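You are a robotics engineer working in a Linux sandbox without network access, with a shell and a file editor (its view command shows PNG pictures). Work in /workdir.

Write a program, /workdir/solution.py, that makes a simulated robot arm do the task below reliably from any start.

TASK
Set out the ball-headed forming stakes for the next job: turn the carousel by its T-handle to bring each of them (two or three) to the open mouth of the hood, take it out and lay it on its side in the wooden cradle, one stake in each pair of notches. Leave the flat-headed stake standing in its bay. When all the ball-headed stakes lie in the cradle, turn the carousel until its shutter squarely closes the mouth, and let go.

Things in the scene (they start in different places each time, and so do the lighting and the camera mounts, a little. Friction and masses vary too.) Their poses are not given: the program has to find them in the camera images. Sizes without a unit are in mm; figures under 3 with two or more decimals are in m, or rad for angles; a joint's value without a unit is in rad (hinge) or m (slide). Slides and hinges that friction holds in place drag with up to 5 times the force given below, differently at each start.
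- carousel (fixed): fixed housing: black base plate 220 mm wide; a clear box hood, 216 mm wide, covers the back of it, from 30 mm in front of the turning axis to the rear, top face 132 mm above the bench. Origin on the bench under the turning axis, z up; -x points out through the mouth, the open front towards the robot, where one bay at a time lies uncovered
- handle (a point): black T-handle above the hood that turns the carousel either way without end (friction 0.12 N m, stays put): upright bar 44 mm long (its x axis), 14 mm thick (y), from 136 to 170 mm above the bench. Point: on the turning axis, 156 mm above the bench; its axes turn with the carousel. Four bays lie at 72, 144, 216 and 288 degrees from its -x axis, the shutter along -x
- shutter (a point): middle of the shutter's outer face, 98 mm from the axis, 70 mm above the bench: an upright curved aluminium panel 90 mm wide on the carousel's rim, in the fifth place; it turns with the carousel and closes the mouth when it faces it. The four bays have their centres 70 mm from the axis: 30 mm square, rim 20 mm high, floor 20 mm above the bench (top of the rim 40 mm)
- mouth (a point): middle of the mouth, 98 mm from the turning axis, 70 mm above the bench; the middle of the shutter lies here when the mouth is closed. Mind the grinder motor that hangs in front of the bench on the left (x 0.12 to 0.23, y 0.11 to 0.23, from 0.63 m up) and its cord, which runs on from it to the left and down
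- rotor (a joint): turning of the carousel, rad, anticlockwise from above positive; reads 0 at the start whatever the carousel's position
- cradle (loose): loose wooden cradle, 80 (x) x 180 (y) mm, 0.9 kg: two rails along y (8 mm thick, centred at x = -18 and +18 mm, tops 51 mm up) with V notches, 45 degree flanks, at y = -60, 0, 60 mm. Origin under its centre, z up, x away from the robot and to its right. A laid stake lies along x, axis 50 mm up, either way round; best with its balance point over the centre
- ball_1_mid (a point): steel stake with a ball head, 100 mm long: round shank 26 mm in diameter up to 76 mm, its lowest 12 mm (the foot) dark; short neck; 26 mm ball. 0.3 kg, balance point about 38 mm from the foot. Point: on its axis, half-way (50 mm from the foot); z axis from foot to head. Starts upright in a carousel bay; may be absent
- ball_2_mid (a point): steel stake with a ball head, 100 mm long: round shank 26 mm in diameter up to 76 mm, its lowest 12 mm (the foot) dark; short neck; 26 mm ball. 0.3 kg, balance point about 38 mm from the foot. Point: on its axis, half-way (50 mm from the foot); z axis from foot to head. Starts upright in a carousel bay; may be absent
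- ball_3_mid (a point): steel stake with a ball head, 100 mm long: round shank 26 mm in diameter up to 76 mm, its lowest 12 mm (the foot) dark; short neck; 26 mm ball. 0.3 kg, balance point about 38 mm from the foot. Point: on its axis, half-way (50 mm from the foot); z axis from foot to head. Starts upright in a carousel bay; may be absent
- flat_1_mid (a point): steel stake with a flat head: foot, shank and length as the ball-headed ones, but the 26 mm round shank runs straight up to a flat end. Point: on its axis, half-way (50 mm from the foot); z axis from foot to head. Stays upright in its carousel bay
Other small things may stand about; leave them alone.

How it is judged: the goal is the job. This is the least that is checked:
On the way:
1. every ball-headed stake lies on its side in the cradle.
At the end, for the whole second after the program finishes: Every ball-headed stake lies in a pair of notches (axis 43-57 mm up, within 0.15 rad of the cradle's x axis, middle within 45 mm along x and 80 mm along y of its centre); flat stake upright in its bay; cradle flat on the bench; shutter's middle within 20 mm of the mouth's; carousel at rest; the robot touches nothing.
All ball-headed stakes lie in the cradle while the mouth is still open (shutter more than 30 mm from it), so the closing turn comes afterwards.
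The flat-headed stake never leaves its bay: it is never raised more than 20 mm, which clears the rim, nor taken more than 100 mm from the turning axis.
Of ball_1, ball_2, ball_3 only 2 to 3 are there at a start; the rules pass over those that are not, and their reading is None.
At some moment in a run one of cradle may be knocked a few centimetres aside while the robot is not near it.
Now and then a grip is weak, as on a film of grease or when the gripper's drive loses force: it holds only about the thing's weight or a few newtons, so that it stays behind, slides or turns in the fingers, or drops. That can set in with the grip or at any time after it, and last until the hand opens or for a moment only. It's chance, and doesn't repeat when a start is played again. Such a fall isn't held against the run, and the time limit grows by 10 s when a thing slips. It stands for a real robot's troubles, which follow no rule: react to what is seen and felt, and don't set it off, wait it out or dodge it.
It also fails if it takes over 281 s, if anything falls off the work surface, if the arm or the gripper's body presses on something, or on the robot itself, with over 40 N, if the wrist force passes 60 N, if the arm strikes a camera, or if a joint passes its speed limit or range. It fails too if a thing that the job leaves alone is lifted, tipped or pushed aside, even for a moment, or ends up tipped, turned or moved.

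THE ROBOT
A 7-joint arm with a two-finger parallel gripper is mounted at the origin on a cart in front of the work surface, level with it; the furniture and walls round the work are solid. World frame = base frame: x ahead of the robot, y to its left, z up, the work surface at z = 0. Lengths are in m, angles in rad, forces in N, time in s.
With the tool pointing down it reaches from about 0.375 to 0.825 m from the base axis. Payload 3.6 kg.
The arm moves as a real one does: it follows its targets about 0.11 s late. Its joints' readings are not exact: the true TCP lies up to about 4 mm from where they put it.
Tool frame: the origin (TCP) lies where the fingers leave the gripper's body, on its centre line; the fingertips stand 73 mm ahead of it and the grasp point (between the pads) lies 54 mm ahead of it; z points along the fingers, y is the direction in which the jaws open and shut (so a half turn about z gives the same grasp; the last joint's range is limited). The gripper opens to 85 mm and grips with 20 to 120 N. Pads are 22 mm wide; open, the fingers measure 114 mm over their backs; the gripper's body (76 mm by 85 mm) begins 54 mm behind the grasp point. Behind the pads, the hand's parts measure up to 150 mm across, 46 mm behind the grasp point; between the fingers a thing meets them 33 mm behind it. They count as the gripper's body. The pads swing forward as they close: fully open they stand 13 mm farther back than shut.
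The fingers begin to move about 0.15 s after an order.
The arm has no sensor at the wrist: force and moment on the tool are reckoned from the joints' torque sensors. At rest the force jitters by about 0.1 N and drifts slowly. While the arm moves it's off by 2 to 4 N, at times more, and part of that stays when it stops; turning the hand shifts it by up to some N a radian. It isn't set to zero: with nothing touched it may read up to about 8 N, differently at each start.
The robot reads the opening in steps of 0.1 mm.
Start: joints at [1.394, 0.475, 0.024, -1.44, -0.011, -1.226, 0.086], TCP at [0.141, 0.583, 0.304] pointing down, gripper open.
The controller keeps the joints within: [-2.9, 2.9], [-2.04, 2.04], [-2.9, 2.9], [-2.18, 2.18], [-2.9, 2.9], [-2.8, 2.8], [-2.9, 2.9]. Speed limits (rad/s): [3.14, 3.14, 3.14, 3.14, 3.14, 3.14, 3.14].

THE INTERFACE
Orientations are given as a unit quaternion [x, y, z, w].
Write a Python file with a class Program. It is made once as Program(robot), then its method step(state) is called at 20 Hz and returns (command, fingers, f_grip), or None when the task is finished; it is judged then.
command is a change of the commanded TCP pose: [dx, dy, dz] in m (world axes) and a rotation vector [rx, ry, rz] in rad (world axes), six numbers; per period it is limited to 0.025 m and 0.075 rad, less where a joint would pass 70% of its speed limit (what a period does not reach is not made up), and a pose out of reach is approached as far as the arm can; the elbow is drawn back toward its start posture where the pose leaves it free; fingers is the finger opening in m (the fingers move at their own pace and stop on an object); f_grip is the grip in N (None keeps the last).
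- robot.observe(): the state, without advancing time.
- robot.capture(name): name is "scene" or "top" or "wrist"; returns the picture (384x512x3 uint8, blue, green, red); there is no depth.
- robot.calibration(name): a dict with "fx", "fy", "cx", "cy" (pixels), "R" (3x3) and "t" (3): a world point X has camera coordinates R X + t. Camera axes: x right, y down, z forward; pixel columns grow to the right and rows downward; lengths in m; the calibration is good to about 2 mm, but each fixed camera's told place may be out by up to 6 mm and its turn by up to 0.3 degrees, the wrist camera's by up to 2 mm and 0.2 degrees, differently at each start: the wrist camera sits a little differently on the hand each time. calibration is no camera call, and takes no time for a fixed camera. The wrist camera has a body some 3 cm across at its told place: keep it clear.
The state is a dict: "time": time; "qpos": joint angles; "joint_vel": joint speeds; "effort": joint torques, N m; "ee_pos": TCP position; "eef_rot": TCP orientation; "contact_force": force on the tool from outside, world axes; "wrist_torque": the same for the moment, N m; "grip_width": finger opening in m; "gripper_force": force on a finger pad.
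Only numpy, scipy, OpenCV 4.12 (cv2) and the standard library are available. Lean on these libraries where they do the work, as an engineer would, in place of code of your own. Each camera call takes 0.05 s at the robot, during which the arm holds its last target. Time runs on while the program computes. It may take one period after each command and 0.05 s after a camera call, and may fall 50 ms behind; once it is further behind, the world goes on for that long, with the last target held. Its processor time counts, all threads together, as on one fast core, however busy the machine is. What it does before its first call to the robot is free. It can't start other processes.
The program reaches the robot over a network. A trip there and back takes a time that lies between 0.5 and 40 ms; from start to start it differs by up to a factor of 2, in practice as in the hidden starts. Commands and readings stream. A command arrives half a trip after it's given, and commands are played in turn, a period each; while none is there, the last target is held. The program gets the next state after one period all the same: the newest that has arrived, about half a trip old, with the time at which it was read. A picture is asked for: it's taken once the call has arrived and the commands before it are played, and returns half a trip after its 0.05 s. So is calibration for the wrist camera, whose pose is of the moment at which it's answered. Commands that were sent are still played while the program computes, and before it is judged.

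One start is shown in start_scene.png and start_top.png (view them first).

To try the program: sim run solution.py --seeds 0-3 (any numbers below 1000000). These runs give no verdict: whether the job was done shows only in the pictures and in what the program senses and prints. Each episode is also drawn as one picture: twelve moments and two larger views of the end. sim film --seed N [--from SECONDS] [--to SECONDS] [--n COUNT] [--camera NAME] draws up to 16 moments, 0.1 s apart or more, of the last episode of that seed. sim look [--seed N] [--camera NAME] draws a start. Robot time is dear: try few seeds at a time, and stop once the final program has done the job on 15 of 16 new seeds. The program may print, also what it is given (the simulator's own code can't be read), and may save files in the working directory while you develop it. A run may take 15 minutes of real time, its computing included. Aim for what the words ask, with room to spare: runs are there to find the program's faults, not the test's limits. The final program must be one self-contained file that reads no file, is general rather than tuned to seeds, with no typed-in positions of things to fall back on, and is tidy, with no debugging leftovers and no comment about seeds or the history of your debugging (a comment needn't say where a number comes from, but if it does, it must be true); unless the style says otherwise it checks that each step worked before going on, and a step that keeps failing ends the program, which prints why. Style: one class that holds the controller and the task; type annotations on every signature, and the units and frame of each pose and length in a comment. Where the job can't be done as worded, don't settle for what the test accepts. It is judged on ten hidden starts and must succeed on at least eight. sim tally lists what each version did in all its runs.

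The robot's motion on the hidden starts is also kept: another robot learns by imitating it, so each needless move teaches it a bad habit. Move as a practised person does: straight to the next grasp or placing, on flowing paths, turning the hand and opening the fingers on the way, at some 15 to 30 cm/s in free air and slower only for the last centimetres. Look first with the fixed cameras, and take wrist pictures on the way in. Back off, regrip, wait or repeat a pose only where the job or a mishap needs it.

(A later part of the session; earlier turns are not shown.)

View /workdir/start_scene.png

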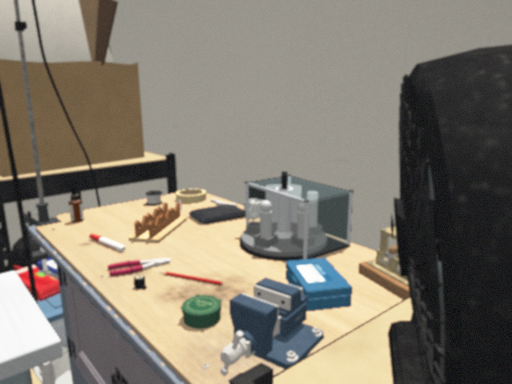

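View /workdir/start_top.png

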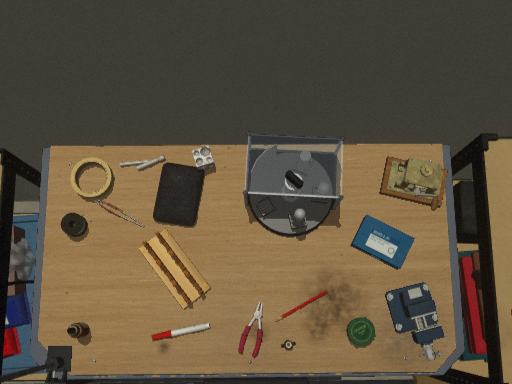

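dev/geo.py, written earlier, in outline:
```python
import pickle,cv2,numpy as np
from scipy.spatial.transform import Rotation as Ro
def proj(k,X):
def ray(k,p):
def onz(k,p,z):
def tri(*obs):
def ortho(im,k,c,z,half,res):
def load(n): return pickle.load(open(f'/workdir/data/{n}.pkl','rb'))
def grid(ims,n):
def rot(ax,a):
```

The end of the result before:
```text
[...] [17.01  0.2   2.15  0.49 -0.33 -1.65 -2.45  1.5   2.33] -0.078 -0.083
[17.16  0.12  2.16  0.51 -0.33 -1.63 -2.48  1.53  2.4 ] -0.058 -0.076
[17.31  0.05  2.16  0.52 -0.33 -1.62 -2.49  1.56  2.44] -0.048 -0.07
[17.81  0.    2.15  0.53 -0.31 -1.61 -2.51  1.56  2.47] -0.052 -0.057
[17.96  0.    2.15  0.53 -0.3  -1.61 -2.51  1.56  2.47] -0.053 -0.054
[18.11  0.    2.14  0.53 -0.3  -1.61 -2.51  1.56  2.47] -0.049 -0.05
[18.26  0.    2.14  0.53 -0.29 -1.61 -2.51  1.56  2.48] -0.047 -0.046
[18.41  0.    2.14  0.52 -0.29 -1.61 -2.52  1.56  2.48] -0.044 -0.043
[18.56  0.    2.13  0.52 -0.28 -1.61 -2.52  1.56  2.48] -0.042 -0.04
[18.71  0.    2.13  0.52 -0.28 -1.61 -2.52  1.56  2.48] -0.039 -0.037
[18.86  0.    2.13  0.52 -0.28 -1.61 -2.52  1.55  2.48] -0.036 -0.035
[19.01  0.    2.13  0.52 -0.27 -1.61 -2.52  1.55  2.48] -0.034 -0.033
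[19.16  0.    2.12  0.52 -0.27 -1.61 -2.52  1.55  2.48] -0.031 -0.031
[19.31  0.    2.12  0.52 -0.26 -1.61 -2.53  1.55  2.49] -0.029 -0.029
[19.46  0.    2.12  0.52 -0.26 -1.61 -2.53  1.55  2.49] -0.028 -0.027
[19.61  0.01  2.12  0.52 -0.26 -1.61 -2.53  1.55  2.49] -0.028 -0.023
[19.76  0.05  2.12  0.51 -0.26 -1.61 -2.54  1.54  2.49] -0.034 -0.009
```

```bash
cd /workdir; cat > dev/model.py <<'E'
from geo import *
MASK=np.array([0,1,1,1,1,1,0.])
def ikstep(q,p,R,dt=0.05):
    for it in range(2):
        p0,R0,J,_=fk(q)
        e=np.r_[p-p0,cv2.Rodrigues(R@R0.T)[0].ravel()]
        Jp=J.T@np.linalg.inv(J@J.T+1e-4*np.eye(6))
        dq=Jp@e
        if it==0:
            n=np.linalg.svd(J)[2][-1]
            dq=dq+n*(n@(MASK*(Q0-q)))*0.55*dt
        q=q+dq
    return q
def track(q,poses):
    out=[]
    for p,R in poses:
        q=ikstep(q,p,R);out.append(q)
    return np.array(out)
def line(p0,R0,p1,R1,n):
    rv=cv2.Rodrigues(R1@R0.T)[0].ravel()
    return [(p0+(p1-p0)*u,cv2.Rodrigues(rv*u)[0]@R0) for u in np.linspace(0,1,n)]
def hand(yaw,tilt):
    # tool leans towards heading yaw by tilt; camera (tool x) trails (inboard / beneath)
    return rot(2,yaw)@rot(1,-tilt)@np.array([[-1,0,0],[0,1,0],[0,0,-1.]])
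def balls(q):
    p,R,J,ps=fk(q);out=[];r=[]
    def seg(a,b,rad,n):
        for u in np.linspace(0,1,n): out.append(a+(b-a)*u);r.append(rad)
    seg(ps[2],ps[3],0.06,12);seg(ps[3],ps[4],0.06,2);seg(ps[4],ps[5],0.055,9);seg(ps[5],ps[7],0.05,2);seg(ps[7],p-0.02*R[:,2],0.047,5)
    seg(p-0.055*R[:,1]+.008*R[:,2],p+0.055*R[:,1]+.008*R[:,2],0.025,3);seg(p-0.04*R[:,1]+.06*R[:,2],p+0.04*R[:,1]+.06*R[:,2],0.02,3)
    out.append(p+R@[0.08,0.013,-0.07]);r.append(0.025)
    return np.array(out),np.array(r)
def dbox(X,lo,hi): return np.linalg.norm(np.maximum(0,np.maximum(np.array(lo)-X,X-np.array(hi))),axis=1)
def dpoly(X,P):
    P=np.array(P);d=np.full(len(X),9.)
    for a,b in zip(P[:-1],P[1:]):
        u=np.clip((X-a)@(b-a)/((b-a)@(b-a)),0,1);d=np.minimum(d,np.linalg.norm(X-a-u[:,None]*(b-a),axis=1))
    return d
def clear(q):
    X,r=balls(q)
    return np.array([(dbox(X,[.12,.11,.63],[.23,.26,1.05])-r).min(),
      (dpoly(X,[[.17,.144,.65],[.176,.161,.33],[.183,.17,-.2]])-r-0.006).min(),
      (dpoly(X,[[.282,.45,0],[.283,.416,.5],[.27,.39,.96]])-r-0.01).min(),
      (dpoly(X,[[.244,.256,.84],[.294,.339,.648],[.316,.393,.508],[.344,.433,.386],[.389,.476,.284],[.46,.5,.15]])-r).min(),
      (dbox(X,[.2,.57,-1],[.9,1.,.46])-r).min()])
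def settle(q,p,R,n=40,hold=60):
    p0,R0,_,_=fk(q);return track(q,line(p0,R0,p,R,n)+[(p,R)]*hold)
E
cat > dev/v9.py <<'E'
from model import *
np.set_printoptions(precision=3)
for sgn in (1,-1):
  qh=np.array([-0.1,0.6,0,-1.4,0,-1.1,sgn*3.0])
  C=np.array([0.66,-0.09,0.217])
  qh=settle(qh,C,hand(-0.1,0))[-1];print('handle',qh,clear(qh))
  if sgn<0: continue
for th in (50,60,70):
  for rs in (0.575,0.6):
   for phi in (-45,-35,25,35,45):
    s=np.array([rs*np.cos(-.16),rs*np.sin(-.16),0.09]);R=hand(-.16+np.radians(phi),np.radians(th))
    Q=settle(qh,s-0.059*R[:,2],R,hold=20);print('pick',th,rs,phi,Q[-1],clear(Q[-1])[:2])
  for y in (-.06,0,.06):
    c=np.array([0.48,0.15,0.05])+rot(2,-.85)@[0.04,y,0];R=hand(-.85,np.radians(th-90))
    Q=settle(qh,c-0.059*R[:,2],R,hold=20);print('place',th,y,Q[-1],clear(Q[-1])[:2])
E
python3 dev/v9.py
```

```text
handle [-0.093  0.668  0.045 -1.343 -0.031 -1.131  3.197] [0.029 0.033 0.295 0.221 0.455]
handle [-0.101  0.666  0.058 -1.346 -0.039 -1.13  -3.08 ] [0.03  0.034 0.297 0.223 0.456]
pick 50 0.575 -45 [ 0.94   1.155 -0.986 -1.997  0.116 -0.071 -1.837] [0.115 0.053]
pick 50 0.575 -35 [ 0.898  1.076 -0.928 -2.071  0.269  0.124 -2.163] [0.074 0.043]
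pick 50 0.575 25 [-1.1    0.563  1.05  -2.42   0.089  0.367 -3.841] [0.195 0.107]
pick 50 0.575 35 [-1.319  0.686  1.262 -2.317  0.415  0.12  -4.4  ] [0.251 0.115]
pick 50 0.575 45 [-1.286  0.69   1.106 -2.162  0.786 -0.191 -4.96 ] [0.248 0.113]
pick 50 0.6 -45 [ 0.897  1.159 -0.978 -1.938  0.085 -0.095 -1.825] [0.111 0.043]
pick 50 0.6 -35 [ 0.86   1.086 -0.925 -2.013  0.24   0.097 -2.152] [0.074 0.034]
pick 50 0.6 25 [-1.063  0.584  1.014 -2.351  0.098  0.326 -3.859] [0.196 0.106]
pick 50 0.6 35 [-1.262  0.694  1.204 -2.25   0.401  0.088 -4.391] [0.247 0.112]
pick 50 0.6 45 [-1.228  0.701  1.062 -2.101  0.729 -0.211 -4.895] [0.246 0.111]
place 50 -0.06 [-0.145  0.762  0.152 -1.651  0.417 -1.259 -2.537] [0.073 0.043]
place 50 0 [-0.1    0.814  0.193 -1.525  0.412 -1.294 -2.438] [0.084 0.037]
place 50 0.06 [-0.06   0.875  0.236 -1.381  0.395 -1.337 -2.339] [0.1   0.031]
pick 60 0.575 -45 [ 1.036  1.383 -1.08  -2.008  0.251 -0.011 -1.784] [0.231 0.075]
pick 60 0.575 -35 [ 0.99   1.279 -0.994 -2.092  0.451  0.237 -2.146] [0.178 0.065]
pick 60 0.575 25 [-1.149  0.691  1.057 -2.511 -0.102  0.632 -3.802] [0.235 0.108]
pick 60 0.575 35 [-1.437  0.881  1.377 -2.409  0.181  0.288 -4.322] [0.299 0.12 ]
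pick 60 0.575 45 [-1.48   0.936  1.347 -2.239  0.595 -0.051 -4.912] [0.311 0.123]
pick 60 0.6 -45 [ 0.994  1.387 -1.085 -1.951  0.22  -0.03  -1.773] [0.227 0.065]
pick 60 0.6 -35 [ 0.954  1.289 -1.003 -2.034  0.425  0.211 -2.138] [0.178 0.057]
pick 60 0.6 25 [-1.127  0.707  1.045 -2.447 -0.097  0.587 -3.809] [0.236 0.108]
pick 60 0.6 35 [-1.394  0.887  1.342 -2.346  0.175  0.257 -4.321] [0.298 0.118]
pick 60 0.6 45 [-1.429  0.935  1.31  -2.179  0.569 -0.074 -4.881] [0.308 0.12 ]
place 60 -0.06 [-0.052  0.681  0.095 -1.734  0.379 -1.107 -2.495] [0.024 0.026]
place 60 0 [-0.008  0.735  0.132 -1.607  0.366 -1.147 -2.397] [0.036 0.019]
place 60 0.06 [ 0.03   0.798  0.17  -1.464  0.343 -1.196 -2.301] [0.056 0.014]
pick 70 0.575 -45 [ 1.108  1.625 -1.158 -1.999  0.368 -0.002 -1.707] [0.342 0.091]
pick 70 0.575 -35 [ 1.066  1.503 -1.049 -2.085  0.636  0.292 -2.11 ] [0.289 0.081]
pick 70 0.575 25 [-1.198  0.86   1.048 -2.561 -0.258  0.849 -3.869] [0.278 0.11 ]
pick 70 0.575 35 [-1.51   1.085  1.4   -2.462 -0.035  0.396 -4.311] [0.33  0.124]
pick 70 0.575 45 [-1.583  1.176  1.443 -2.284  0.39   0.009 -4.869] [0.339 0.129]
pick 70 0.6 -45 [ 1.065  1.627 -1.173 -1.944  0.338 -0.017 -1.695] [0.341 0.081]
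pick 70 0.6 -35 [ 1.028  1.513 -1.069 -2.029  0.611  0.268 -2.105] [0.289 0.073]
pick 70 0.6 25 [-1.178  0.867  1.044 -2.5   -0.256  0.805 -3.858] [0.278 0.109]
pick 70 0.6 35 [-1.474  1.09   1.384 -2.401 -0.037  0.368 -4.308] [0.329 0.122]
pick 70 0.6 45 [-1.538  1.173  1.422 -2.224  0.378 -0.011 -4.853] [0.337 0.126]
place 70 -0.06 [ 0.062  0.612  0.032 -1.818  0.324 -0.949 -2.422] [-0.024  0.004]
place 70 0 [ 0.104  0.67   0.064 -1.689  0.304 -0.997 -2.327] [-0.009 -0.003]
place 70 0.06 [ 0.139  0.735  0.097 -1.545  0.276 -1.053 -2.236] [ 0.016 -0.007]
```

```bash
cd /workdir; cat > dev/v10.py <<'E'
from model import *
np.set_printoptions(precision=2)
qh=np.array([-0.1,0.666,0.05,-1.345,-.03,-1.13,0.0])
F=rot(2,np.pi)
for th in (55,65):
  for rs in (0.59,):
   for phi in (-30,-15,0,15,30,45):
    s=np.array([rs*np.cos(-.16),rs*np.sin(-.16),0.09]);R=hand(-.16+np.radians(phi),np.radians(th))@F
    p=s-0.059*R[:,2]
    Q=settle(qh,p,R,hold=400);print('pick',th,rs,phi,Q[40],'4s',Q[120],'eq',Q[-1],clear(Q[-1])[:2])
    if th==65:
      q=Q[40].copy();n0=None;out=[]
      for i in range(1200):
        n=np.linalg.svd(fk(q)[2])[2][-1]
        if n0 is not None and n@n0<0:n=-n
        n0=n;q=ikstep(q+0.02*n,p,R,0)
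        w=(q+np.pi)%(2*np.pi)-np.pi
        if i%25==0 and abs(w[2])<1.2 and w[1]>0: print('     ',w,clear(q)[:2])
E
python3 dev/v10.py
```

```text
pick 55 0.59 -30 [ 0.87  1.1  -0.9  -2.09  0.4   0.29  0.82] 4s [ 0.86  1.08 -0.88 -2.08  0.47  0.28  0.72] eq [ 0.86  1.07 -0.87 -2.08  0.5   0.28  0.69] [0.07 0.03]
pick 55 0.59 -15 [ 0.55  0.8  -0.53 -2.22  0.37  0.62  0.34] 4s [ 0.49  0.75 -0.45 -2.22  0.44  0.62  0.23] eq [ 0.47  0.74 -0.43 -2.22  0.46  0.62  0.2 ] [-0.02 -0.05]
pick 55 0.59 0 [-0.02  0.59 -0.01 -2.36  0.15  0.77 -0.03] 4s [-0.03  0.59  0.   -2.36  0.16  0.77 -0.04] eq [-0.03  0.59  0.01 -2.36  0.16  0.77 -0.04] [-0.01  0.02]
pick 55 0.59 15 [-0.74  0.55  0.67 -2.44 -0.    0.67 -0.41] 4s [-0.6   0.54  0.48 -2.43 -0.12  0.7  -0.26] eq [-0.55  0.55  0.43 -2.43 -0.16  0.71 -0.22] [0.1  0.09]
pick 55 0.59 30 [-1.31  0.75  1.28 -2.38  0.27  0.32 -1.08] 4s [-1.23  0.69  1.16 -2.4  -0.02  0.36 -0.78] eq [-1.14  0.64  1.02 -2.42 -0.24  0.42 -0.55] [0.22 0.11]
pick 55 0.59 45 [-1.36  0.81  1.21 -2.16  0.74 -0.14 -1.84] 4s [-1.35  0.8   1.18 -2.15  0.81 -0.16 -1.91] eq [-0.71  0.64  0.18 -1.98  1.48 -0.77 -2.48] [0.16 0.1 ]
pick 65 0.59 -30 [ 0.94  1.27 -0.92 -2.1   0.62  0.42  0.79] 4s [ 0.94  1.26 -0.92 -2.1   0.63  0.43  0.77] eq [ 0.94  1.26 -0.92 -2.1   0.63  0.43  0.77] [0.17 0.05]
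      [ 0.94  1.28 -0.93 -2.1   0.6   0.42  0.8 ] [0.17 0.05]
      [ 0.99  1.4  -1.02 -2.14  0.33  0.42  1.18] [0.24 0.06]
      [ 1.01  1.54 -1.11 -2.17  0.05  0.48  1.56] [0.3  0.07]
      [-0.46  0.8   0.95 -2.29  1.04  1.51 -0.6 ] [0.15 0.09]
      [-0.22  0.71  0.6  -2.25  1.06  1.31 -0.46] [0.07 0.05]
      [ 0.06  0.7   0.25 -2.2   1.06  1.13 -0.34] [0.01 0.01]
      [ 0.33  0.74 -0.09 -2.15  1.06  0.94 -0.21] [ 0.   -0.05]
      [ 0.59  0.85 -0.42 -2.1   1.04  0.75 -0.04] [ 0.01 -0.03]
      [ 0.78  1.02 -0.68 -2.08  0.96  0.57  0.22] [0.05 0.02]
      [ 0.9   1.19 -0.86 -2.09  0.76  0.45  0.57] [0.13 0.04]
      [ 0.96  1.33 -0.96 -2.12  0.5   0.42  0.95] [0.2  0.06]
      [ 1.    1.45 -1.05 -2.15  0.22  0.44  1.33] [0.26 0.07]
      [ 1.02  1.59 -1.16 -2.19 -0.06  0.51  1.7 ] [0.32 0.07]
      [-0.59  0.89  1.15 -2.31  1.02  1.65 -0.7 ] [0.2 0.1]
      [-0.37  0.76  0.82 -2.27  1.05  1.43 -0.54] [0.12 0.08]
      [-0.11  0.7   0.47 -2.23  1.06  1.24 -0.41] [0.04 0.04]
      [ 0.16  0.71  0.12 -2.18  1.06  1.06 -0.29] [ 0.   -0.01]
pick 65 0.59 -15 [ 0.54  0.9  -0.46 -2.27  0.49  0.92  0.34] 4s [ 0.54  0.91 -0.47 -2.27  0.48  0.92  0.35] eq [ 0.55  0.91 -0.47 -2.27  0.48  0.92  0.35] [ 0.04 -0.03]
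      [ 0.55  0.91 -0.47 -2.27  0.48  0.92  0.35] [ 0.04 -0.03]
      [ 0.72  1.09 -0.71 -2.27  0.35  0.88  0.68] [0.08 0.  ]
      [ 0.83  1.31 -0.91 -2.28  0.2   0.89  1.04] [0.18 0.03]
      [ 0.88  1.55 -1.08 -2.3   0.04  0.96  1.4 ] [0.29 0.04]
      [-0.58  0.76  0.95 -2.43  0.77  1.37 -0.61] [0.16 0.09]
      [-0.33  0.69  0.6  -2.4   0.71  1.24 -0.41] [0.09 0.07]
      [-0.05  0.68  0.26 -2.35  0.66  1.13 -0.22] [0.02 0.03]
      [ 0.22  0.74 -0.08 -2.31  0.6   1.03 -0.01] [ 0.01 -0.03]
      [ 0.47  0.85 -0.38 -2.28  0.52  0.94  0.25] [ 0.03 -0.05]
      [ 0.67  1.03 -0.63 -2.27  0.4   0.89  0.56] [ 0.06 -0.01]
      [ 0.79  1.23 -0.84 -2.27  0.25  0.88  0.92] [0.14 0.02]
      [ 0.87  1.46 -1.02 -2.29  0.09  0.93  1.28] [0.25 0.04]
      [-0.66  0.8   1.07 -2.45  0.78  1.43 -0.68] [0.19 0.1 ]
      [-0.42  0.7   0.73 -2.41  0.73  1.28 -0.48] [0.11 0.08]
      [-0.15  0.68  0.38 -2.37  0.68  1.17 -0.29] [0.04 0.04]
      [ 0.13  0.71  0.04 -2.32  0.62  1.06 -0.09] [ 0.01 -0.01]
      [ 0.39  0.81 -0.28 -2.29  0.55  0.97  0.15] [ 0.02 -0.06]
      [ 0.61  0.96 -0.55 -2.27  0.45  0.9   0.45] [ 0.05 -0.02]
pick 65 0.59 0 [-0.04  0.72  0.03 -2.43  0.15  1.14 -0.02] 4s [-0.03  0.72  0.02 -2.43  0.15  1.14 -0.01] eq [-0.03  0.72  0.01 -2.43  0.15  1.14 -0.01] [0.03 0.02]
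      [-0.03  0.72  0.02 -2.43  0.15  1.14 -0.01] [0.03 0.02]
      [ 0.22  0.83 -0.3  -2.4   0.07  1.17  0.24] [ 0.05 -0.02]
      [ 0.44  1.   -0.58 -2.37  0.01  1.22  0.53] [ 0.09 -0.06]
      [ 0.59  1.23 -0.82 -2.36 -0.04  1.3   0.85] [ 0.16 -0.03]
      [ 0.67  1.51 -1.04 -2.35 -0.06  1.41  1.19] [ 0.27 -0.01]
      [-0.76  0.74  0.95 -2.52  0.43  1.19 -0.64] [0.19 0.1 ]
      [-0.51  0.68  0.61 -2.49  0.31  1.16 -0.41] [0.13 0.09]
      [-0.24  0.68  0.27 -2.46  0.21  1.14 -0.19] [0.07 0.06]
      [ 0.03  0.74 -0.06 -2.42  0.13  1.15  0.04] [0.03 0.01]
      [ 0.28  0.86 -0.37 -2.39  0.06  1.17  0.31] [ 0.06 -0.03]
      [ 0.48  1.05 -0.64 -2.37 -0.    1.23  0.61] [ 0.1  -0.05]
      [ 0.61  1.3  -0.88 -2.36 -0.05  1.33  0.93] [ 0.18 -0.02]
      [ 0.68  1.58 -1.09 -2.35 -0.06  1.44  1.26] [ 0.3  -0.01]
      [-0.93  0.83  1.19 -2.54  0.52  1.23 -0.84] [0.24 0.1 ]
      [-0.7   0.72  0.87 -2.52  0.4   1.18 -0.59] [0.18 0.1 ]
      [-0.44  0.67  0.53 -2.49  0.29  1.15 -0.36] [0.11 0.08]
      [-0.17  0.69  0.19 -2.45  0.19  1.14 -0.13] [0.05 0.05]
      [ 0.09  0.76 -0.13 -2.41  0.11  1.15  0.11] [0.03 0.  ]
      [ 0.33  0.9  -0.44 -2.38  0.04  1.19  0.38] [ 0.07 -0.04]
pick 65 0.59 15 [-0.75  0.68  0.65 -2.52 -0.12  1.   -0.43] 4s [-0.67  0.67  0.54 -2.51 -0.17  1.02 -0.35] eq [-0.64  0.67  0.5  -2.5  -0.19  1.03 -0.32] [0.15 0.1 ]
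      [-0.74  0.68  0.64 -2.52 -0.13  1.   -0.42] [0.17 0.1 ]
      [-0.49  0.68  0.31 -2.48 -0.26  1.07 -0.2 ] [0.12 0.09]
      [-0.22  0.73 -0.03 -2.45 -0.35  1.17  0.01] [0.08 0.05]
      [ 0.03  0.84 -0.35 -2.41 -0.4   1.3   0.23] [0.08 0.02]
      [ 0.24  1.03 -0.64 -2.38 -0.41  1.46  0.47] [ 0.12 -0.02]
      [ 0.38  1.28 -0.88 -2.36 -0.36  1.64  0.75] [ 0.2  -0.05]
      [ 0.45  1.55 -1.09 -2.34 -0.26  1.81  1.04] [ 0.31 -0.06]
      [-1.13  0.82  1.18 -2.54  0.2   0.91 -0.87] [0.26 0.11]
      [-0.93  0.72  0.89 -2.53  0.    0.95 -0.6 ] [0.21 0.1 ]
      [-0.69  0.67  0.57 -2.51 -0.16  1.01 -0.37] [0.16 0.1 ]
      [-0.43  0.68  0.23 -2.48 -0.28  1.1  -0.15] [0.11 0.08]
      [-0.16  0.75 -0.11 -2.44 -0.37  1.2   0.06] [0.07 0.05]
      [ 0.08  0.88 -0.42 -2.4  -0.41  1.34  0.28] [0.09 0.01]
      [ 0.28  1.08 -0.7  -2.37 -0.4   1.5   0.53] [ 0.14 -0.03]
      [ 0.4   1.34 -0.93 -2.35 -0.34  1.68  0.81] [ 0.23 -0.05]
      [ 0.46  1.61 -1.14 -2.33 -0.23  1.85  1.11] [ 0.33 -0.06]
      [-1.09  0.79  1.12 -2.54  0.15  0.92 -0.81] [0.25 0.11]
      [-0.87  0.7   0.82 -2.53 -0.04  0.96 -0.54] [0.2 0.1]
pick 65 0.59 30 [-1.38  0.92  1.32 -2.46  0.03  0.5  -1.04] 4s [-1.31  0.86  1.2  -2.47 -0.16  0.55 -0.82] eq [-1.25  0.81  1.1  -2.48 -0.29  0.6  -0.69] [0.27 0.11]
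      [-1.26  0.82  1.12 -2.48 -0.26  0.59 -0.71] [0.27 0.11]
      [-1.09  0.74  0.86 -2.47 -0.5   0.71 -0.45] [0.24 0.11]
      [-0.87  0.7   0.54 -2.45 -0.68  0.86 -0.24] [0.2 0.1]
      [-0.61  0.7   0.2  -2.41 -0.79  1.02 -0.07] [0.15 0.1 ]
      [-0.35  0.76 -0.14 -2.37 -0.85  1.19  0.09] [0.11 0.07]
      [-0.1   0.89 -0.46 -2.33 -0.85  1.4   0.24] [0.11 0.04]
      [ 0.1   1.08 -0.75 -2.29 -0.79  1.64  0.42] [0.16 0.01]
      [ 0.22  1.33 -0.98 -2.27 -0.67  1.89  0.62] [ 0.24 -0.02]
      [ 0.27  1.59 -1.17 -2.24 -0.49  2.1   0.87] [ 0.32 -0.03]
      [-1.28  0.84  1.16 -2.47 -0.22  0.57 -0.76] [0.28 0.11]
      [-1.12  0.75  0.9  -2.48 -0.47  0.69 -0.49] [0.25 0.11]
      [-0.91  0.7   0.59 -2.46 -0.66  0.83 -0.27] [0.21 0.1 ]
      [-0.66  0.7   0.25 -2.42 -0.78  0.99 -0.09] [0.16 0.1 ]
      [-0.39  0.75 -0.09 -2.38 -0.84  1.16  0.06] [0.12 0.08]
      [-0.14  0.86 -0.41 -2.33 -0.85  1.37  0.22] [0.11 0.04]
      [ 0.07  1.05 -0.7  -2.3  -0.8   1.6   0.39] [0.15 0.01]
      [ 0.2   1.29 -0.94 -2.27 -0.69  1.85  0.59] [ 0.23 -0.01]
      [ 0.27  1.55 -1.14 -2.25 -0.52  2.07  0.83] [ 0.32 -0.03]
pick 65 0.59 45 [-1.51  1.05  1.38 -2.22  0.57 -0.04 -1.83] 4s [-1.51  1.05  1.38 -2.22  0.53 -0.03 -1.78] eq [-1.51  1.06  1.39 -2.23  0.46 -0.02 -1.71] [0.33 0.12]
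      [-1.32  0.87  1.   -2.38 -1.09  0.42 -0.18] [0.29 0.11]
      [-1.12  0.77  0.69 -2.35 -1.23  0.65 -0.03] [0.25 0.11]
      [-0.87  0.73  0.34 -2.3  -1.29  0.88  0.07] [0.21 0.1 ]
      [-0.6   0.76 -0.01 -2.25 -1.29  1.1   0.14] [0.17 0.1 ]
      [-0.34  0.84 -0.34 -2.2  -1.25  1.33  0.21] [0.14 0.07]
      [-0.12  1.   -0.65 -2.16 -1.17  1.59  0.3 ] [0.16 0.04]
      [ 0.04  1.21 -0.91 -2.14 -1.05  1.87  0.41] [0.21 0.02]
      [ 0.12  1.46 -1.13 -2.11 -0.87  2.14  0.57] [0.29 0.  ]
```

```bash
cd /workdir; cat > dev/batch.py <<'E'
from model import *
from scipy.interpolate import BSpline
def brot(ax,a):
    c,s=np.cos(a),np.sin(a);R=np.zeros(a.shape+(3,3));i,j=((1,2),(2,0),(0,1))[ax]
    R[...,ax,ax]=1;R[...,i,i]=c;R[...,j,j]=c;R[...,j,i]=s;R[...,i,j]=-s;return R
def bfk(q):
    N=len(q);R=np.tile(np.eye(3),(N,1,1));p=np.tile(OFF[0],(N,1));ps=[p*0,p];ax=[]
    for i in range(7):
        ax.append(R[:,:,AX[i]]*SG[i]);R=R@brot(AX[i],q[:,i]*SG[i]);p=p+R@OFF[i+1];ps.append(p)
    ax=np.stack(ax,1);ps=np.stack(ps,1)
    J=np.concatenate([np.cross(ax,p[:,None]-ps[:,1:8]),ax],2).transpose(0,2,1)
    return p,R@rot(2,np.pi),J,ps
def btrack(q,P,R,gain=0.55,lam=1e-4):
    out=[]
    for k in range(P.shape[1]):
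        for it in range(2):
            p0,R0,J,_=bfk(q);D=R[:,k]@R0.transpose(0,2,1)
            e=np.c_[P[:,k]-p0,0.5*np.c_[D[:,2,1]-D[:,1,2],D[:,0,2]-D[:,2,0],D[:,1,0]-D[:,0,1]]]
            v=MASK*(Q0-q)*gain*0.05*(it==0)
            e=e-(J@v[...,None])[...,0]
            q=q+v+(J.transpose(0,2,1)@np.linalg.solve(J@J.transpose(0,2,1)+lam*np.eye(6),e[...,None]))[...,0]
        out.append(q)
    return np.stack(out,1)
def bballs(q):
    p,R,J,ps=bfk(q);out=[];r=[]
    def seg(a,b,rad,n):
        for u in np.linspace(0,1,n): out.append(a+(b-a)*u);r.append(rad)
    y,z=R[:,:,1],R[:,:,2]
    seg(ps[:,2],ps[:,3],0.06,10);seg(ps[:,3],ps[:,4],0.06,2);seg(ps[:,4],ps[:,5],0.055,9);seg(ps[:,5],ps[:,7],0.05,2);seg(ps[:,7],p-0.02*z,0.047,5)
    seg(p-0.055*y+.008*z,p+0.055*y+.008*z,0.025,3);seg(p-0.04*y+.06*z,p+0.04*y+.06*z,0.02,3)
    out.append(p+R@[0.08,0.013,-0.07]);r.append(0.025)
    return np.stack(out,1),np.array(r)
def bclear(q):
    X,r=bballs(q);sh=X.shape[:2];F=X.reshape(-1,3);f=lambda d:(d.reshape(sh)-r).min(1)
    H=X[:,23:];own=(np.linalg.norm(H[:,:,None]-X[:,None,:8],axis=-1)-r[23:,None]-0.065).min((1,2))
    base=(dpoly(H.reshape(-1,3),[[0,0,0],[0,0,.25]]).reshape(len(q),-1)-r[23:]-0.085).min(1)
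    return np.c_[f(dbox(F,[.12,.11,.63],[.23,.26,1.05])),f(dpoly(F,[[.17,.144,.65],[.183,.17,-.2]]))-.006,f(dpoly(F,[[.282,.45,0],[.27,.39,.96]]))-.01,f(dbox(F,[.2,.57,-1],[.9,1.,.46])),own,base]
def cma(f,x,sig,iters,N=120,seed=0):
    rng=np.random.default_rng(seed);n=len(x);C=np.diag(sig**2);mu=N//4;w=np.log(mu+.5)-np.log(np.arange(1,mu+1));w/=w.sum();best=(1e9,x);pc=np.zeros(n)
    for it in range(iters):
        L=np.linalg.cholesky(C+1e-12*np.eye(n));Y=rng.standard_normal((N,n))@L.T;c=f(x+Y);o=np.argsort(c)
        if c[o[0]]<best[0]:best=(c[o[0]],x+Y[o[0]])
        S=Y[o[:mu]];m=w@S;x=x+m;pc=0.8*pc+0.6*m/np.sqrt(w@w);C=0.85*C+0.13*(S.T*w)@S+0.02*np.outer(pc,pc)
    return best
E
cat > dev/opt1.py <<'E'
from batch import *
import sys
T=float(sys.argv[1]);yend=float(sys.argv[2]);n=int(T*20)
u=np.linspace(0,1,n+1)[1:];a=0.12
s=np.where(u<a,u*u/(2*a),u-a/2)/(1-a/2)
K=6;kn=np.r_[[0]*3,np.linspace(0,1,K-2),[1]*3];B=BSpline.design_matrix(np.clip(s,0,1-1e-9),kn,3).toarray()
DOWN=np.diag([1,-1,-1.])
def path(X):
    N=len(X);C=np.concatenate([np.tile([0.141,0.583,0.304,1.335,0,0],(N,1,1)),X.reshape(N,K-2,6),np.tile([0.5,-0.12,0.36,yend,0,0],(N,1,1))],1)
    W=B@C
    R=Ro.from_rotvec(np.c_[W[...,4:].reshape(-1,2),np.zeros(N*n)]).as_matrix().reshape(N,n,3,3)@brot(2,W[...,3])@DOWN
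    return W[...,:3],R,C
def f(X,v=False):
    P,R,C=path(X);Q=btrack(np.tile(Q0,(len(X),1)),P,R)
    cl=bclear(Q[:,::2].reshape(-1,7)).reshape(len(X),-1,6).min(1)
    sp=np.abs(np.diff(Q,axis=1)).max((1,2))*20;L=np.linalg.norm(np.diff(P,axis=1),axis=2)
    w=np.linalg.norm((R[:,1:]-R[:,:-1]).reshape(len(X),n-1,9),axis=2)/1.414*20
    lim=(LIM-np.abs(Q)).min(1)
    c=100*np.maximum(0,0.05-cl).sum(1)+2*L.sum(1)+0.3*w.sum(1)/20+3*np.maximum(0,sp-1.5)+5*np.maximum(0,w.max(1)-1.2)+10*np.maximum(0,L.max(1)*20-0.36)+10*np.maximum(0,0.3-lim).sum(1)+0.1*np.abs(np.diff(Q,axis=1)).sum((1,2))
    if v: print('cost',c,'cl',cl,'len',L.sum(),'vmax',L.max()*20,'w',w.max(),'sp',sp,'lim',lim.min());print(C[0].round(3).tolist());print(np.c_[P[0],Q[0]][::8].round(2))
    return np.nan_to_num(c,nan=1e6)
x=np.array([[0,.4,.4,1.3,0,0],[-.12,.1,.55,1,0,0],[0,-.12,.55,0.3,0,0],[.3,-.15,.45,0,0,0]]);x[:,3]=1.335+(yend-1.335)*np.array([.1,.35,.65,.9])
b=cma(f,x.ravel(),np.tile([.06,.06,.06,.3,.2,.2],4),110,N=80);f(b[1][None],True)
E
for a in "5 0" "5 -1.2" "5 -2.4" "5 1.3"; do (OMP_NUM_THREADS=1 python3 dev/opt1.py $a > "/tmp/o_$a" 2>&1 &) ; done; sleep 100; while pgrep -f opt1.py >/dev/null; do sleep 3; done; tail -n 30 /tmp/o_5*
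```

```text
==> /tmp/o_5 -1.2 <==
cost [12.8353] cl [[ 0.0293  0.0504  0.1035 -0.0188  0.1159  0.1183]] len 1.1089474086198898 vmax 0.35729240941773793 w 1.1856578936398394 sp [1.4816] lim 0.3004721364507412
[[0.141, 0.583, 0.304, 1.335, 0.0, 0.0], [0.003, 0.326, 0.442, 0.764, -0.042, -0.049], [0.082, 0.47, 0.368, -0.726, 0.008, 0.024], [-0.056, -0.022, 0.623, -0.239, 0.058, -0.031], [0.365, -0.043, 0.413, -1.095, 0.089, 0.052], [0.5, -0.12, 0.36, -1.2, 0.0, 0.0]]
[[ 0.14  0.58  0.3   1.4   0.47  0.02 -1.44 -0.01 -1.23  0.09]
 [ 0.1   0.51  0.34  1.5   0.31 -0.04 -1.59 -0.   -1.25  0.31]
 [ 0.05  0.41  0.39  1.66  0.09 -0.09 -1.73 -0.02 -1.34  0.87]
 [ 0.04  0.38  0.41  1.7   0.   -0.09 -1.77 -0.02 -1.39  1.37]
 [ 0.04  0.37  0.42  1.7  -0.04 -0.1  -1.79 -0.01 -1.4   1.73]
 [ 0.04  0.33  0.44  1.7  -0.12 -0.09 -1.82 -0.01 -1.44  1.97]
 [ 0.03  0.26  0.47  1.72 -0.29 -0.05 -1.86 -0.02 -1.55  2.12]
 [ 0.02  0.17  0.51  1.72 -0.49 -0.01 -1.88 -0.01 -1.71  2.18]
 [ 0.05  0.09  0.53  1.7  -0.66 -0.03 -1.87 -0.03 -1.87  2.16]
 [ 0.11  0.02  0.52  1.67 -0.76 -0.19 -1.88 -0.13 -1.95  2.08]
 [ 0.22 -0.02  0.48  1.68 -0.75 -0.51 -1.87 -0.32 -1.88  1.97]
 [ 0.34 -0.06  0.43  1.84 -0.66 -0.96 -1.78 -0.48 -1.72  1.89]
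 [ 0.46 -0.1   0.38  2.12 -0.69 -1.36 -1.63 -0.65 -1.65  1.91]]

==> /tmp/o_5 -2.4 <==
cost [16.5844] cl [[ 0.029   0.0514  0.0926 -0.0193  0.1139  0.0997]] len 1.236653752126482 vmax 0.3585241085551448 w 1.2000278089310952 sp [1.4475] lim 0.02797539645554803
[[0.141, 0.583, 0.304, 1.335, 0.0, 0.0], [0.101, 0.455, 0.386, 1.388, 0.023, -0.017], [-0.116, 0.069, 0.569, 0.783, -0.206, 0.178], [0.22, -0.019, 0.495, -0.557, 0.983, 0.344], [0.503, 0.002, 0.206, -2.013, 0.416, -0.262], [0.5, -0.12, 0.36, -2.4, 0.0, 0.0]]
[[ 0.14  0.58  0.3   1.39  0.47  0.02 -1.44 -0.01 -1.23  0.08]
 [ 0.13  0.54  0.33  1.42  0.37  0.01 -1.53 -0.   -1.24  0.09]
 [ 0.08  0.43  0.39  1.5   0.12 -0.03 -1.7   0.02 -1.33  0.2 ]
 [ 0.03  0.31  0.45  1.58 -0.16 -0.01 -1.82  0.06 -1.51  0.46]
 [-0.    0.2   0.49  1.58 -0.42  0.04 -1.87  0.14 -1.68  0.77]
 [-0.    0.12  0.52  1.49 -0.63  0.02 -1.88  0.21 -1.79  0.99]
 [ 0.04  0.06  0.52  1.39 -0.77 -0.13 -1.88  0.21 -1.81  1.1 ]
 [ 0.1   0.02  0.5   1.3  -0.79 -0.38 -1.88  0.18 -1.74  1.14]
 [ 0.19  0.01  0.46  1.29 -0.67 -0.72 -1.87  0.18 -1.58  1.16]
 [ 0.29 -0.    0.4   1.51 -0.48 -1.16 -1.86  0.21 -1.35  1.27]
 [ 0.38 -0.01  0.33  1.91 -0.44 -1.55 -1.86  0.09 -1.08  1.7 ]
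 [ 0.46 -0.03  0.29  2.2  -0.45 -1.8  -1.82 -0.14 -0.99  2.27]
 [ 0.5  -0.09  0.32  2.35 -0.45 -1.92 -1.67 -0.36 -1.22  2.76]]

==> /tmp/o_5 0 <==
cost [12.4838] cl [[ 0.0292  0.0623  0.1133 -0.0189  0.1009  0.1085]] len 1.1507737505836408 vmax 0.3560129383369206 w 1.1477992684371852 sp [1.1619] lim 0.30040379770835535
[[0.141, 0.583, 0.304, 1.335, 0.0, 0.0], [-0.001, 0.39, 0.386, 1.348, -0.007, 0.004], [0.06, 0.23, 0.5, 1.216, -0.019, 0.006], [-0.032, -0.061, 0.553, 1.376, -0.066, 0.125], [0.362, -0.067, 0.438, 0.564, 0.143, 0.175], [0.5, -0.12, 0.36, 0.0, 0.0, 0.0]]
[[ 0.14  0.58  0.3   1.39  0.47  0.02 -1.44 -0.01 -1.23  0.08]
 [ 0.1   0.52  0.33  1.46  0.33  0.   -1.59 -0.   -1.22  0.13]
 [ 0.05  0.42  0.38  1.58  0.08 -0.01 -1.77  0.01 -1.3   0.24]
 [ 0.03  0.33  0.43  1.63 -0.12 -0.01 -1.85  0.01 -1.43  0.32]
 [ 0.03  0.26  0.46  1.65 -0.28 -0.02 -1.87  0.01 -1.57  0.35]
 [ 0.03  0.19  0.49  1.66 -0.42 -0.02 -1.88  0.03 -1.71  0.37]
 [ 0.02  0.12  0.51  1.66 -0.55 -0.01 -1.88  0.05 -1.85  0.39]
 [ 0.03  0.06  0.52  1.64 -0.68 -0.02 -1.88  0.07 -1.97  0.39]
 [ 0.06  0.01  0.52  1.62 -0.77 -0.1  -1.88  0.04 -2.05  0.37]
 [ 0.12 -0.03  0.51  1.62 -0.8  -0.3  -1.87 -0.09 -2.06  0.3 ]
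 [ 0.22 -0.06  0.48  1.66 -0.74 -0.63 -1.81 -0.28 -1.96  0.23]
 [ 0.34 -0.08  0.43  1.85 -0.62 -1.07 -1.7  -0.41 -1.78  0.26]
 [ 0.46 -0.11  0.38  2.14 -0.63 -1.45 -1.59 -0.57 -1.64  0.52]]

==> /tmp/o_5 1.3 <==
cost [12.047] cl [[ 0.0292  0.0513  0.1164 -0.0189  0.1031  0.1136]] len 1.1566220728345105 vmax 0.35768069388727153 w 0.07175618989708123 sp [0.8376] lim 0.2999889255955803
[[0.141, 0.583, 0.304, 1.335, 0.0, 0.0], [0.009, 0.428, 0.421, 1.346, 0.011, 0.002], [0.069, 0.159, 0.516, 1.337, 0.002, 0.011], [-0.026, -0.047, 0.553, 1.352, 0.009, 0.024], [0.378, -0.079, 0.453, 1.331, 0.02, 0.012], [0.5, -0.12, 0.36, 1.3, 0.0, 0.0]]
[[ 0.14  0.58  0.3   1.39  0.47  0.02 -1.44 -0.01 -1.23  0.08]
 [ 0.1   0.53  0.34  1.46  0.34  0.01 -1.55 -0.   -1.25  0.13]
 [ 0.05  0.43  0.4   1.56  0.08 -0.01 -1.71  0.   -1.34  0.21]
 [ 0.04  0.33  0.45  1.61 -0.14 -0.01 -1.8   0.   -1.47  0.26]
 [ 0.04  0.24  0.48  1.63 -0.34 -0.02 -1.86  0.   -1.62  0.27]
 [ 0.04  0.16  0.51  1.64 -0.5  -0.01 -1.88  0.01 -1.76  0.29]
 [ 0.03  0.09  0.52  1.63 -0.63  0.01 -1.88  0.02 -1.89  0.3 ]
 [ 0.04  0.04  0.53  1.61 -0.73  0.01 -1.88  0.03 -1.99  0.29]
 [ 0.07 -0.    0.53  1.63 -0.81 -0.06 -1.88 -0.03 -2.06  0.22]
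 [ 0.13 -0.04  0.51  1.69 -0.84 -0.24 -1.88 -0.18 -2.08  0.09]
 [ 0.23 -0.06  0.48  1.8  -0.85 -0.51 -1.84 -0.4  -2.04 -0.09]
 [ 0.35 -0.08  0.44  1.96 -0.84 -0.84 -1.75 -0.63 -1.95 -0.27]
 [ 0.46 -0.11  0.39  2.14 -0.87 -1.15 -1.63 -0.81 -1.85 -0.42]]
```

```bash
cd /workdir; python3 - <<'E'
s=open('dev/batch.py').read()
s=s.replace("[.23,.26,1.05]","[.23,.23,1.05]").replace("[.2,.57,-1]","[.216,.59,-1]")
open('dev/batch.py','w').write(s)
s=open('dev/model.py').read()
s=s.replace("[.23,.26,1.05]","[.23,.23,1.05]").replace("[.2,.57,-1]","[.216,.59,-1]")
open('dev/model.py','w').write(s)
s=open('dev/opt1.py').read()
s=s.replace("K=6;","K=7;").replace("np.maximum(0,0.05-cl)","np.maximum(0,np.array([.04,.04,.05,0.003,.05,.05])-cl)").replace("    if v:","    c+=5*np.maximum(0,Q[:,-1,0]+0.2)+5*np.maximum(0,0.1-Q[:,-1,1])\n    if v:")
a=s.index("x=np.array([[0,.4");b=s.index("b=cma")
s=s[:a]+"x=np.array([[0.05,.4,.4,1.3,0,0],[-.03,0,.55,1,0,0],[-.08,0,.55,0.3,0,0],[-0.03,0,.55,0,0,0],[.3,-.1,.45,0,0,0]]);x[:,3]=1.335+(yend-1.335)*np.array([0,.1,.5,.9,1])\n"+s[b:].replace(",4),110",",5),150")
open('dev/opt1.py','w').write(s)
E
rm /tmp/o_*; for a in "5.5 -1.2" "6 -1.8" "5.5 -0.5" "6.5 -2.4"; do (OMP_NUM_THREADS=1 python3 dev/opt1.py $a > "/tmp/o_$a" 2>&1 &) ; done; sleep 30; while pgrep -f opt1.py >/dev/null; do sleep 3; done; tail -n 30 /tmp/o_*
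```

```text
==> /tmp/o_5.5 -0.5 <==
cost [20.2576] cl [[0.0308 0.0406 0.097  0.0052 0.1051 0.1026]] len 1.1318623995326706 vmax 0.35764884871010455 w 1.1893004502442641 sp [1.4408] lim 0.29983674086359846
[[0.141, 0.583, 0.304, 1.335, 0.0, 0.0], [0.049, 0.369, 0.402, 1.324, -0.015, -0.005], [0.047, 0.343, 0.472, 1.331, -0.021, 0.025], [-0.004, 0.024, 0.539, 1.31, -0.021, 0.037], [0.104, 0.014, 0.499, 1.163, -0.03, 0.34], [0.415, -0.079, 0.387, -0.048, 0.219, 0.063], [0.5, -0.12, 0.36, -0.5, 0.0, 0.0]]
[[ 0.14  0.58  0.3   1.39  0.47  0.02 -1.44 -0.01 -1.23  0.08]
 [ 0.11  0.51  0.34  1.45  0.32 -0.   -1.59 -0.   -1.24  0.11]
 [ 0.07  0.41  0.4   1.54  0.06 -0.02 -1.75  0.   -1.34  0.19]
 [ 0.05  0.34  0.44  1.58 -0.09 -0.02 -1.79  0.01 -1.46  0.23]
 [ 0.04  0.29  0.47  1.61 -0.2  -0.02 -1.81  0.02 -1.55  0.26]
 [ 0.03  0.23  0.49  1.63 -0.35 -0.01 -1.84  0.03 -1.67  0.3 ]
 [ 0.02  0.15  0.51  1.63 -0.51  0.01 -1.87  0.05 -1.79  0.34]
 [ 0.02  0.08  0.52  1.63 -0.63  0.   -1.88  0.09 -1.91  0.36]
 [ 0.04  0.04  0.52  1.61 -0.7  -0.07 -1.88  0.1  -1.99  0.35]
 [ 0.07  0.02  0.51  1.6  -0.72 -0.2  -1.88  0.06 -2.01  0.3 ]
 [ 0.13  0.    0.49  1.57 -0.69 -0.4  -1.87 -0.04 -1.97  0.25]
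 [ 0.22 -0.02  0.46  1.55 -0.57 -0.73 -1.83 -0.17 -1.82  0.21]
 [ 0.33 -0.06  0.42  1.79 -0.42 -1.25 -1.73 -0.22 -1.6   0.33]
 [ 0.44 -0.1   0.38  2.13 -0.5  -1.6  -1.62 -0.4  -1.5   0.78]]

==> /tmp/o_5.5 -1.2 <==
cost [6.8902] cl [[0.0241 0.0407 0.0968 0.0046 0.1773 0.161 ]] len 1.256809762406689 vmax 0.36026920935799484 w 1.1999127121222977 sp [1.2073] lim 0.3000036410202296
[[0.141, 0.583, 0.304, 1.335, 0.0, 0.0], [0.086, 0.479, 0.368, 2.018, 0.111, 0.296], [-0.028, 0.242, 0.631, 2.766, -0.093, -0.097], [0.148, -0.113, 0.5, 1.265, 1.21, 0.229], [0.108, 0.024, 0.681, -0.418, 0.235, -1.42], [0.431, -0.135, 0.499, -1.38, -0.444, -0.255], [0.5, -0.12, 0.36, -1.2, 0.0, 0.0]]
[[ 0.14  0.58  0.3   1.39  0.47  0.02 -1.44 -0.01 -1.23  0.08]
 [ 0.12  0.55  0.33  1.34  0.37  0.08 -1.53  0.07 -1.23 -0.18]
 [ 0.08  0.45  0.4   1.31  0.11  0.11 -1.66  0.16 -1.34 -0.61]
 [ 0.04  0.34  0.49  1.37 -0.15  0.1  -1.71  0.14 -1.51 -0.81]
 [ 0.03  0.23  0.55  1.42 -0.42  0.08 -1.75  0.1  -1.63 -0.81]
 [ 0.05  0.13  0.56  1.38 -0.7  -0.01 -1.82  0.12 -1.63 -0.74]
 [ 0.08  0.04  0.56  1.25 -0.91 -0.19 -1.85  0.16 -1.62 -0.64]
 [ 0.11 -0.02  0.55  1.08 -0.97 -0.38 -1.83  0.2  -1.6  -0.49]
 [ 0.12 -0.05  0.57  0.81 -0.91 -0.42 -1.8   0.22 -1.53 -0.31]
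 [ 0.14 -0.04  0.59  0.47 -0.85 -0.31 -1.81  0.23 -1.41 -0.1 ]
 [ 0.17 -0.04  0.61  0.12 -0.8  -0.17 -1.84  0.24 -1.26  0.16]
 [ 0.25 -0.05  0.59 -0.19 -0.64 -0.01 -1.87  0.19 -1.14  0.45]
 [ 0.35 -0.09  0.53 -0.46 -0.39  0.26 -1.87  0.03 -1.1   0.86]
 [ 0.45 -0.12  0.43 -0.51 -0.02  0.44 -1.78 -0.17 -1.19  1.21]]

==> /tmp/o_6 -1.8 <==
cost [6.3772] cl [[0.0298 0.0406 0.127  0.0046 0.2139 0.1922]] len 1.2836054246355035 vmax 0.35985848122303865 w 1.193458829611857 sp [1.0883] lim 0.30014392134368695
[[0.141, 0.583, 0.304, 1.335, 0.0, 0.0], [0.034, 0.514, 0.42, 2.084, 0.136, 0.02], [-0.019, 0.155, 0.612, 2.405, 0.475, 0.247], [0.177, -0.096, 0.552, 0.556, 0.993, -0.605], [0.022, -0.011, 0.661, -1.257, -0.438, -1.118], [0.419, -0.2, 0.486, -2.345, -0.213, -0.037], [0.5, -0.12, 0.36, -1.8, 0.0, 0.0]]
[[ 0.14  0.58  0.3   1.39  0.47  0.02 -1.44 -0.01 -1.23  0.08]
 [ 0.11  0.56  0.34  1.41  0.37  0.06 -1.51 -0.01 -1.22 -0.08]
 [ 0.06  0.48  0.42  1.44  0.1   0.09 -1.66  0.04 -1.23 -0.39]
 [ 0.03  0.36  0.49  1.51 -0.22  0.05 -1.79  0.09 -1.29 -0.56]
 [ 0.02  0.24  0.54  1.52 -0.54  0.04 -1.85  0.09 -1.39 -0.51]
 [ 0.04  0.13  0.57  1.42 -0.8   0.02 -1.87  0.07 -1.49 -0.39]
 [ 0.08  0.05  0.58  1.24 -0.96 -0.06 -1.87  0.03 -1.52 -0.26]
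 [ 0.11 -0.01  0.58  1.02 -1.02 -0.17 -1.87  0.02 -1.48 -0.12]
 [ 0.12 -0.04  0.58  0.75 -0.99 -0.23 -1.86  0.04 -1.43  0.07]
 [ 0.11 -0.05  0.59  0.42 -0.95 -0.19 -1.85  0.06 -1.4   0.3 ]
 [ 0.11 -0.05  0.61  0.08 -0.92 -0.1  -1.85  0.08 -1.38  0.55]
 [ 0.13 -0.06  0.61 -0.23 -0.86 -0.03 -1.86  0.09 -1.34  0.82]
 [ 0.2  -0.1   0.58 -0.5  -0.68  0.08 -1.88  0.11 -1.27  1.12]
 [ 0.31 -0.13  0.52 -0.7  -0.39  0.32 -1.85  0.05 -1.25  1.53]
 [ 0.42 -0.15  0.45 -0.69 -0.04  0.51 -1.75 -0.1  -1.3   1.87]]

==> /tmp/o_6.5 -2.4 <==
cost [6.2101] cl [[0.0307 0.04   0.1203 0.0047 0.2073 0.1841]] len 1.278530440895528 vmax 0.35974734387309404 w 1.1854414379879277 sp [1.1671] lim 0.3005787682516239
[[0.141, 0.583, 0.304, 1.335, 0.0, 0.0], [0.045, 0.493, 0.436, 1.601, 0.076, -0.061], [0.017, 0.086, 0.612, 2.21, 0.472, 0.131], [0.126, -0.07, 0.542, 0.296, 0.873, -0.532], [-0.007, -0.048, 0.638, -1.706, -0.319, -1.099], [0.392, -0.185, 0.494, -2.842, -0.236, -0.02], [0.5, -0.12, 0.36, -2.4, 0.0, 0.0]]
[[ 0.14  0.58  0.3   1.39  0.47  0.02 -1.44 -0.01 -1.23  0.08]
 [ 0.12  0.56  0.34  1.43  0.38  0.03 -1.5  -0.02 -1.24  0.05]
 [ 0.07  0.48  0.41  1.5   0.13  0.02 -1.64 -0.02 -1.27 -0.05]
 [ 0.05  0.36  0.48  1.57 -0.19  0.01 -1.78 -0.01 -1.34 -0.15]
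 [ 0.04  0.23  0.53  1.6  -0.51  0.01 -1.86 -0.02 -1.44 -0.18]
 [ 0.05  0.13  0.56  1.54 -0.77  0.03 -1.88 -0.02 -1.55 -0.12]
 [ 0.06  0.05  0.57  1.39 -0.94  0.01 -1.88 -0.03 -1.6  -0.02]
 [ 0.08  0.    0.57  1.19 -1.03 -0.06 -1.88 -0.03 -1.59  0.12]
 [ 0.09 -0.03  0.57  0.94 -1.06 -0.13 -1.88 -0.01 -1.54  0.3 ]
 [ 0.08 -0.05  0.57  0.65 -1.04 -0.16 -1.87  0.03 -1.51  0.51]
 [ 0.07 -0.06  0.58  0.34 -1.01 -0.14 -1.86  0.05 -1.5   0.73]
 [ 0.07 -0.07  0.59  0.04 -0.97 -0.13 -1.85  0.08 -1.47  0.95]
 [ 0.1  -0.08  0.59 -0.24 -0.88 -0.1  -1.86  0.11 -1.41  1.2 ]
 [ 0.17 -0.11  0.57 -0.51 -0.69  0.   -1.88  0.14 -1.34  1.49]
 [ 0.27 -0.13  0.53 -0.72 -0.45  0.27 -1.87  0.09 -1.29  1.91]
 [ 0.39 -0.15  0.46 -0.75 -0.14  0.52 -1.8  -0.06 -1.3   2.33]
 [ 0.49 -0.13  0.37 -0.63  0.18  0.58 -1.7  -0.12 -1.29  2.42]]
```

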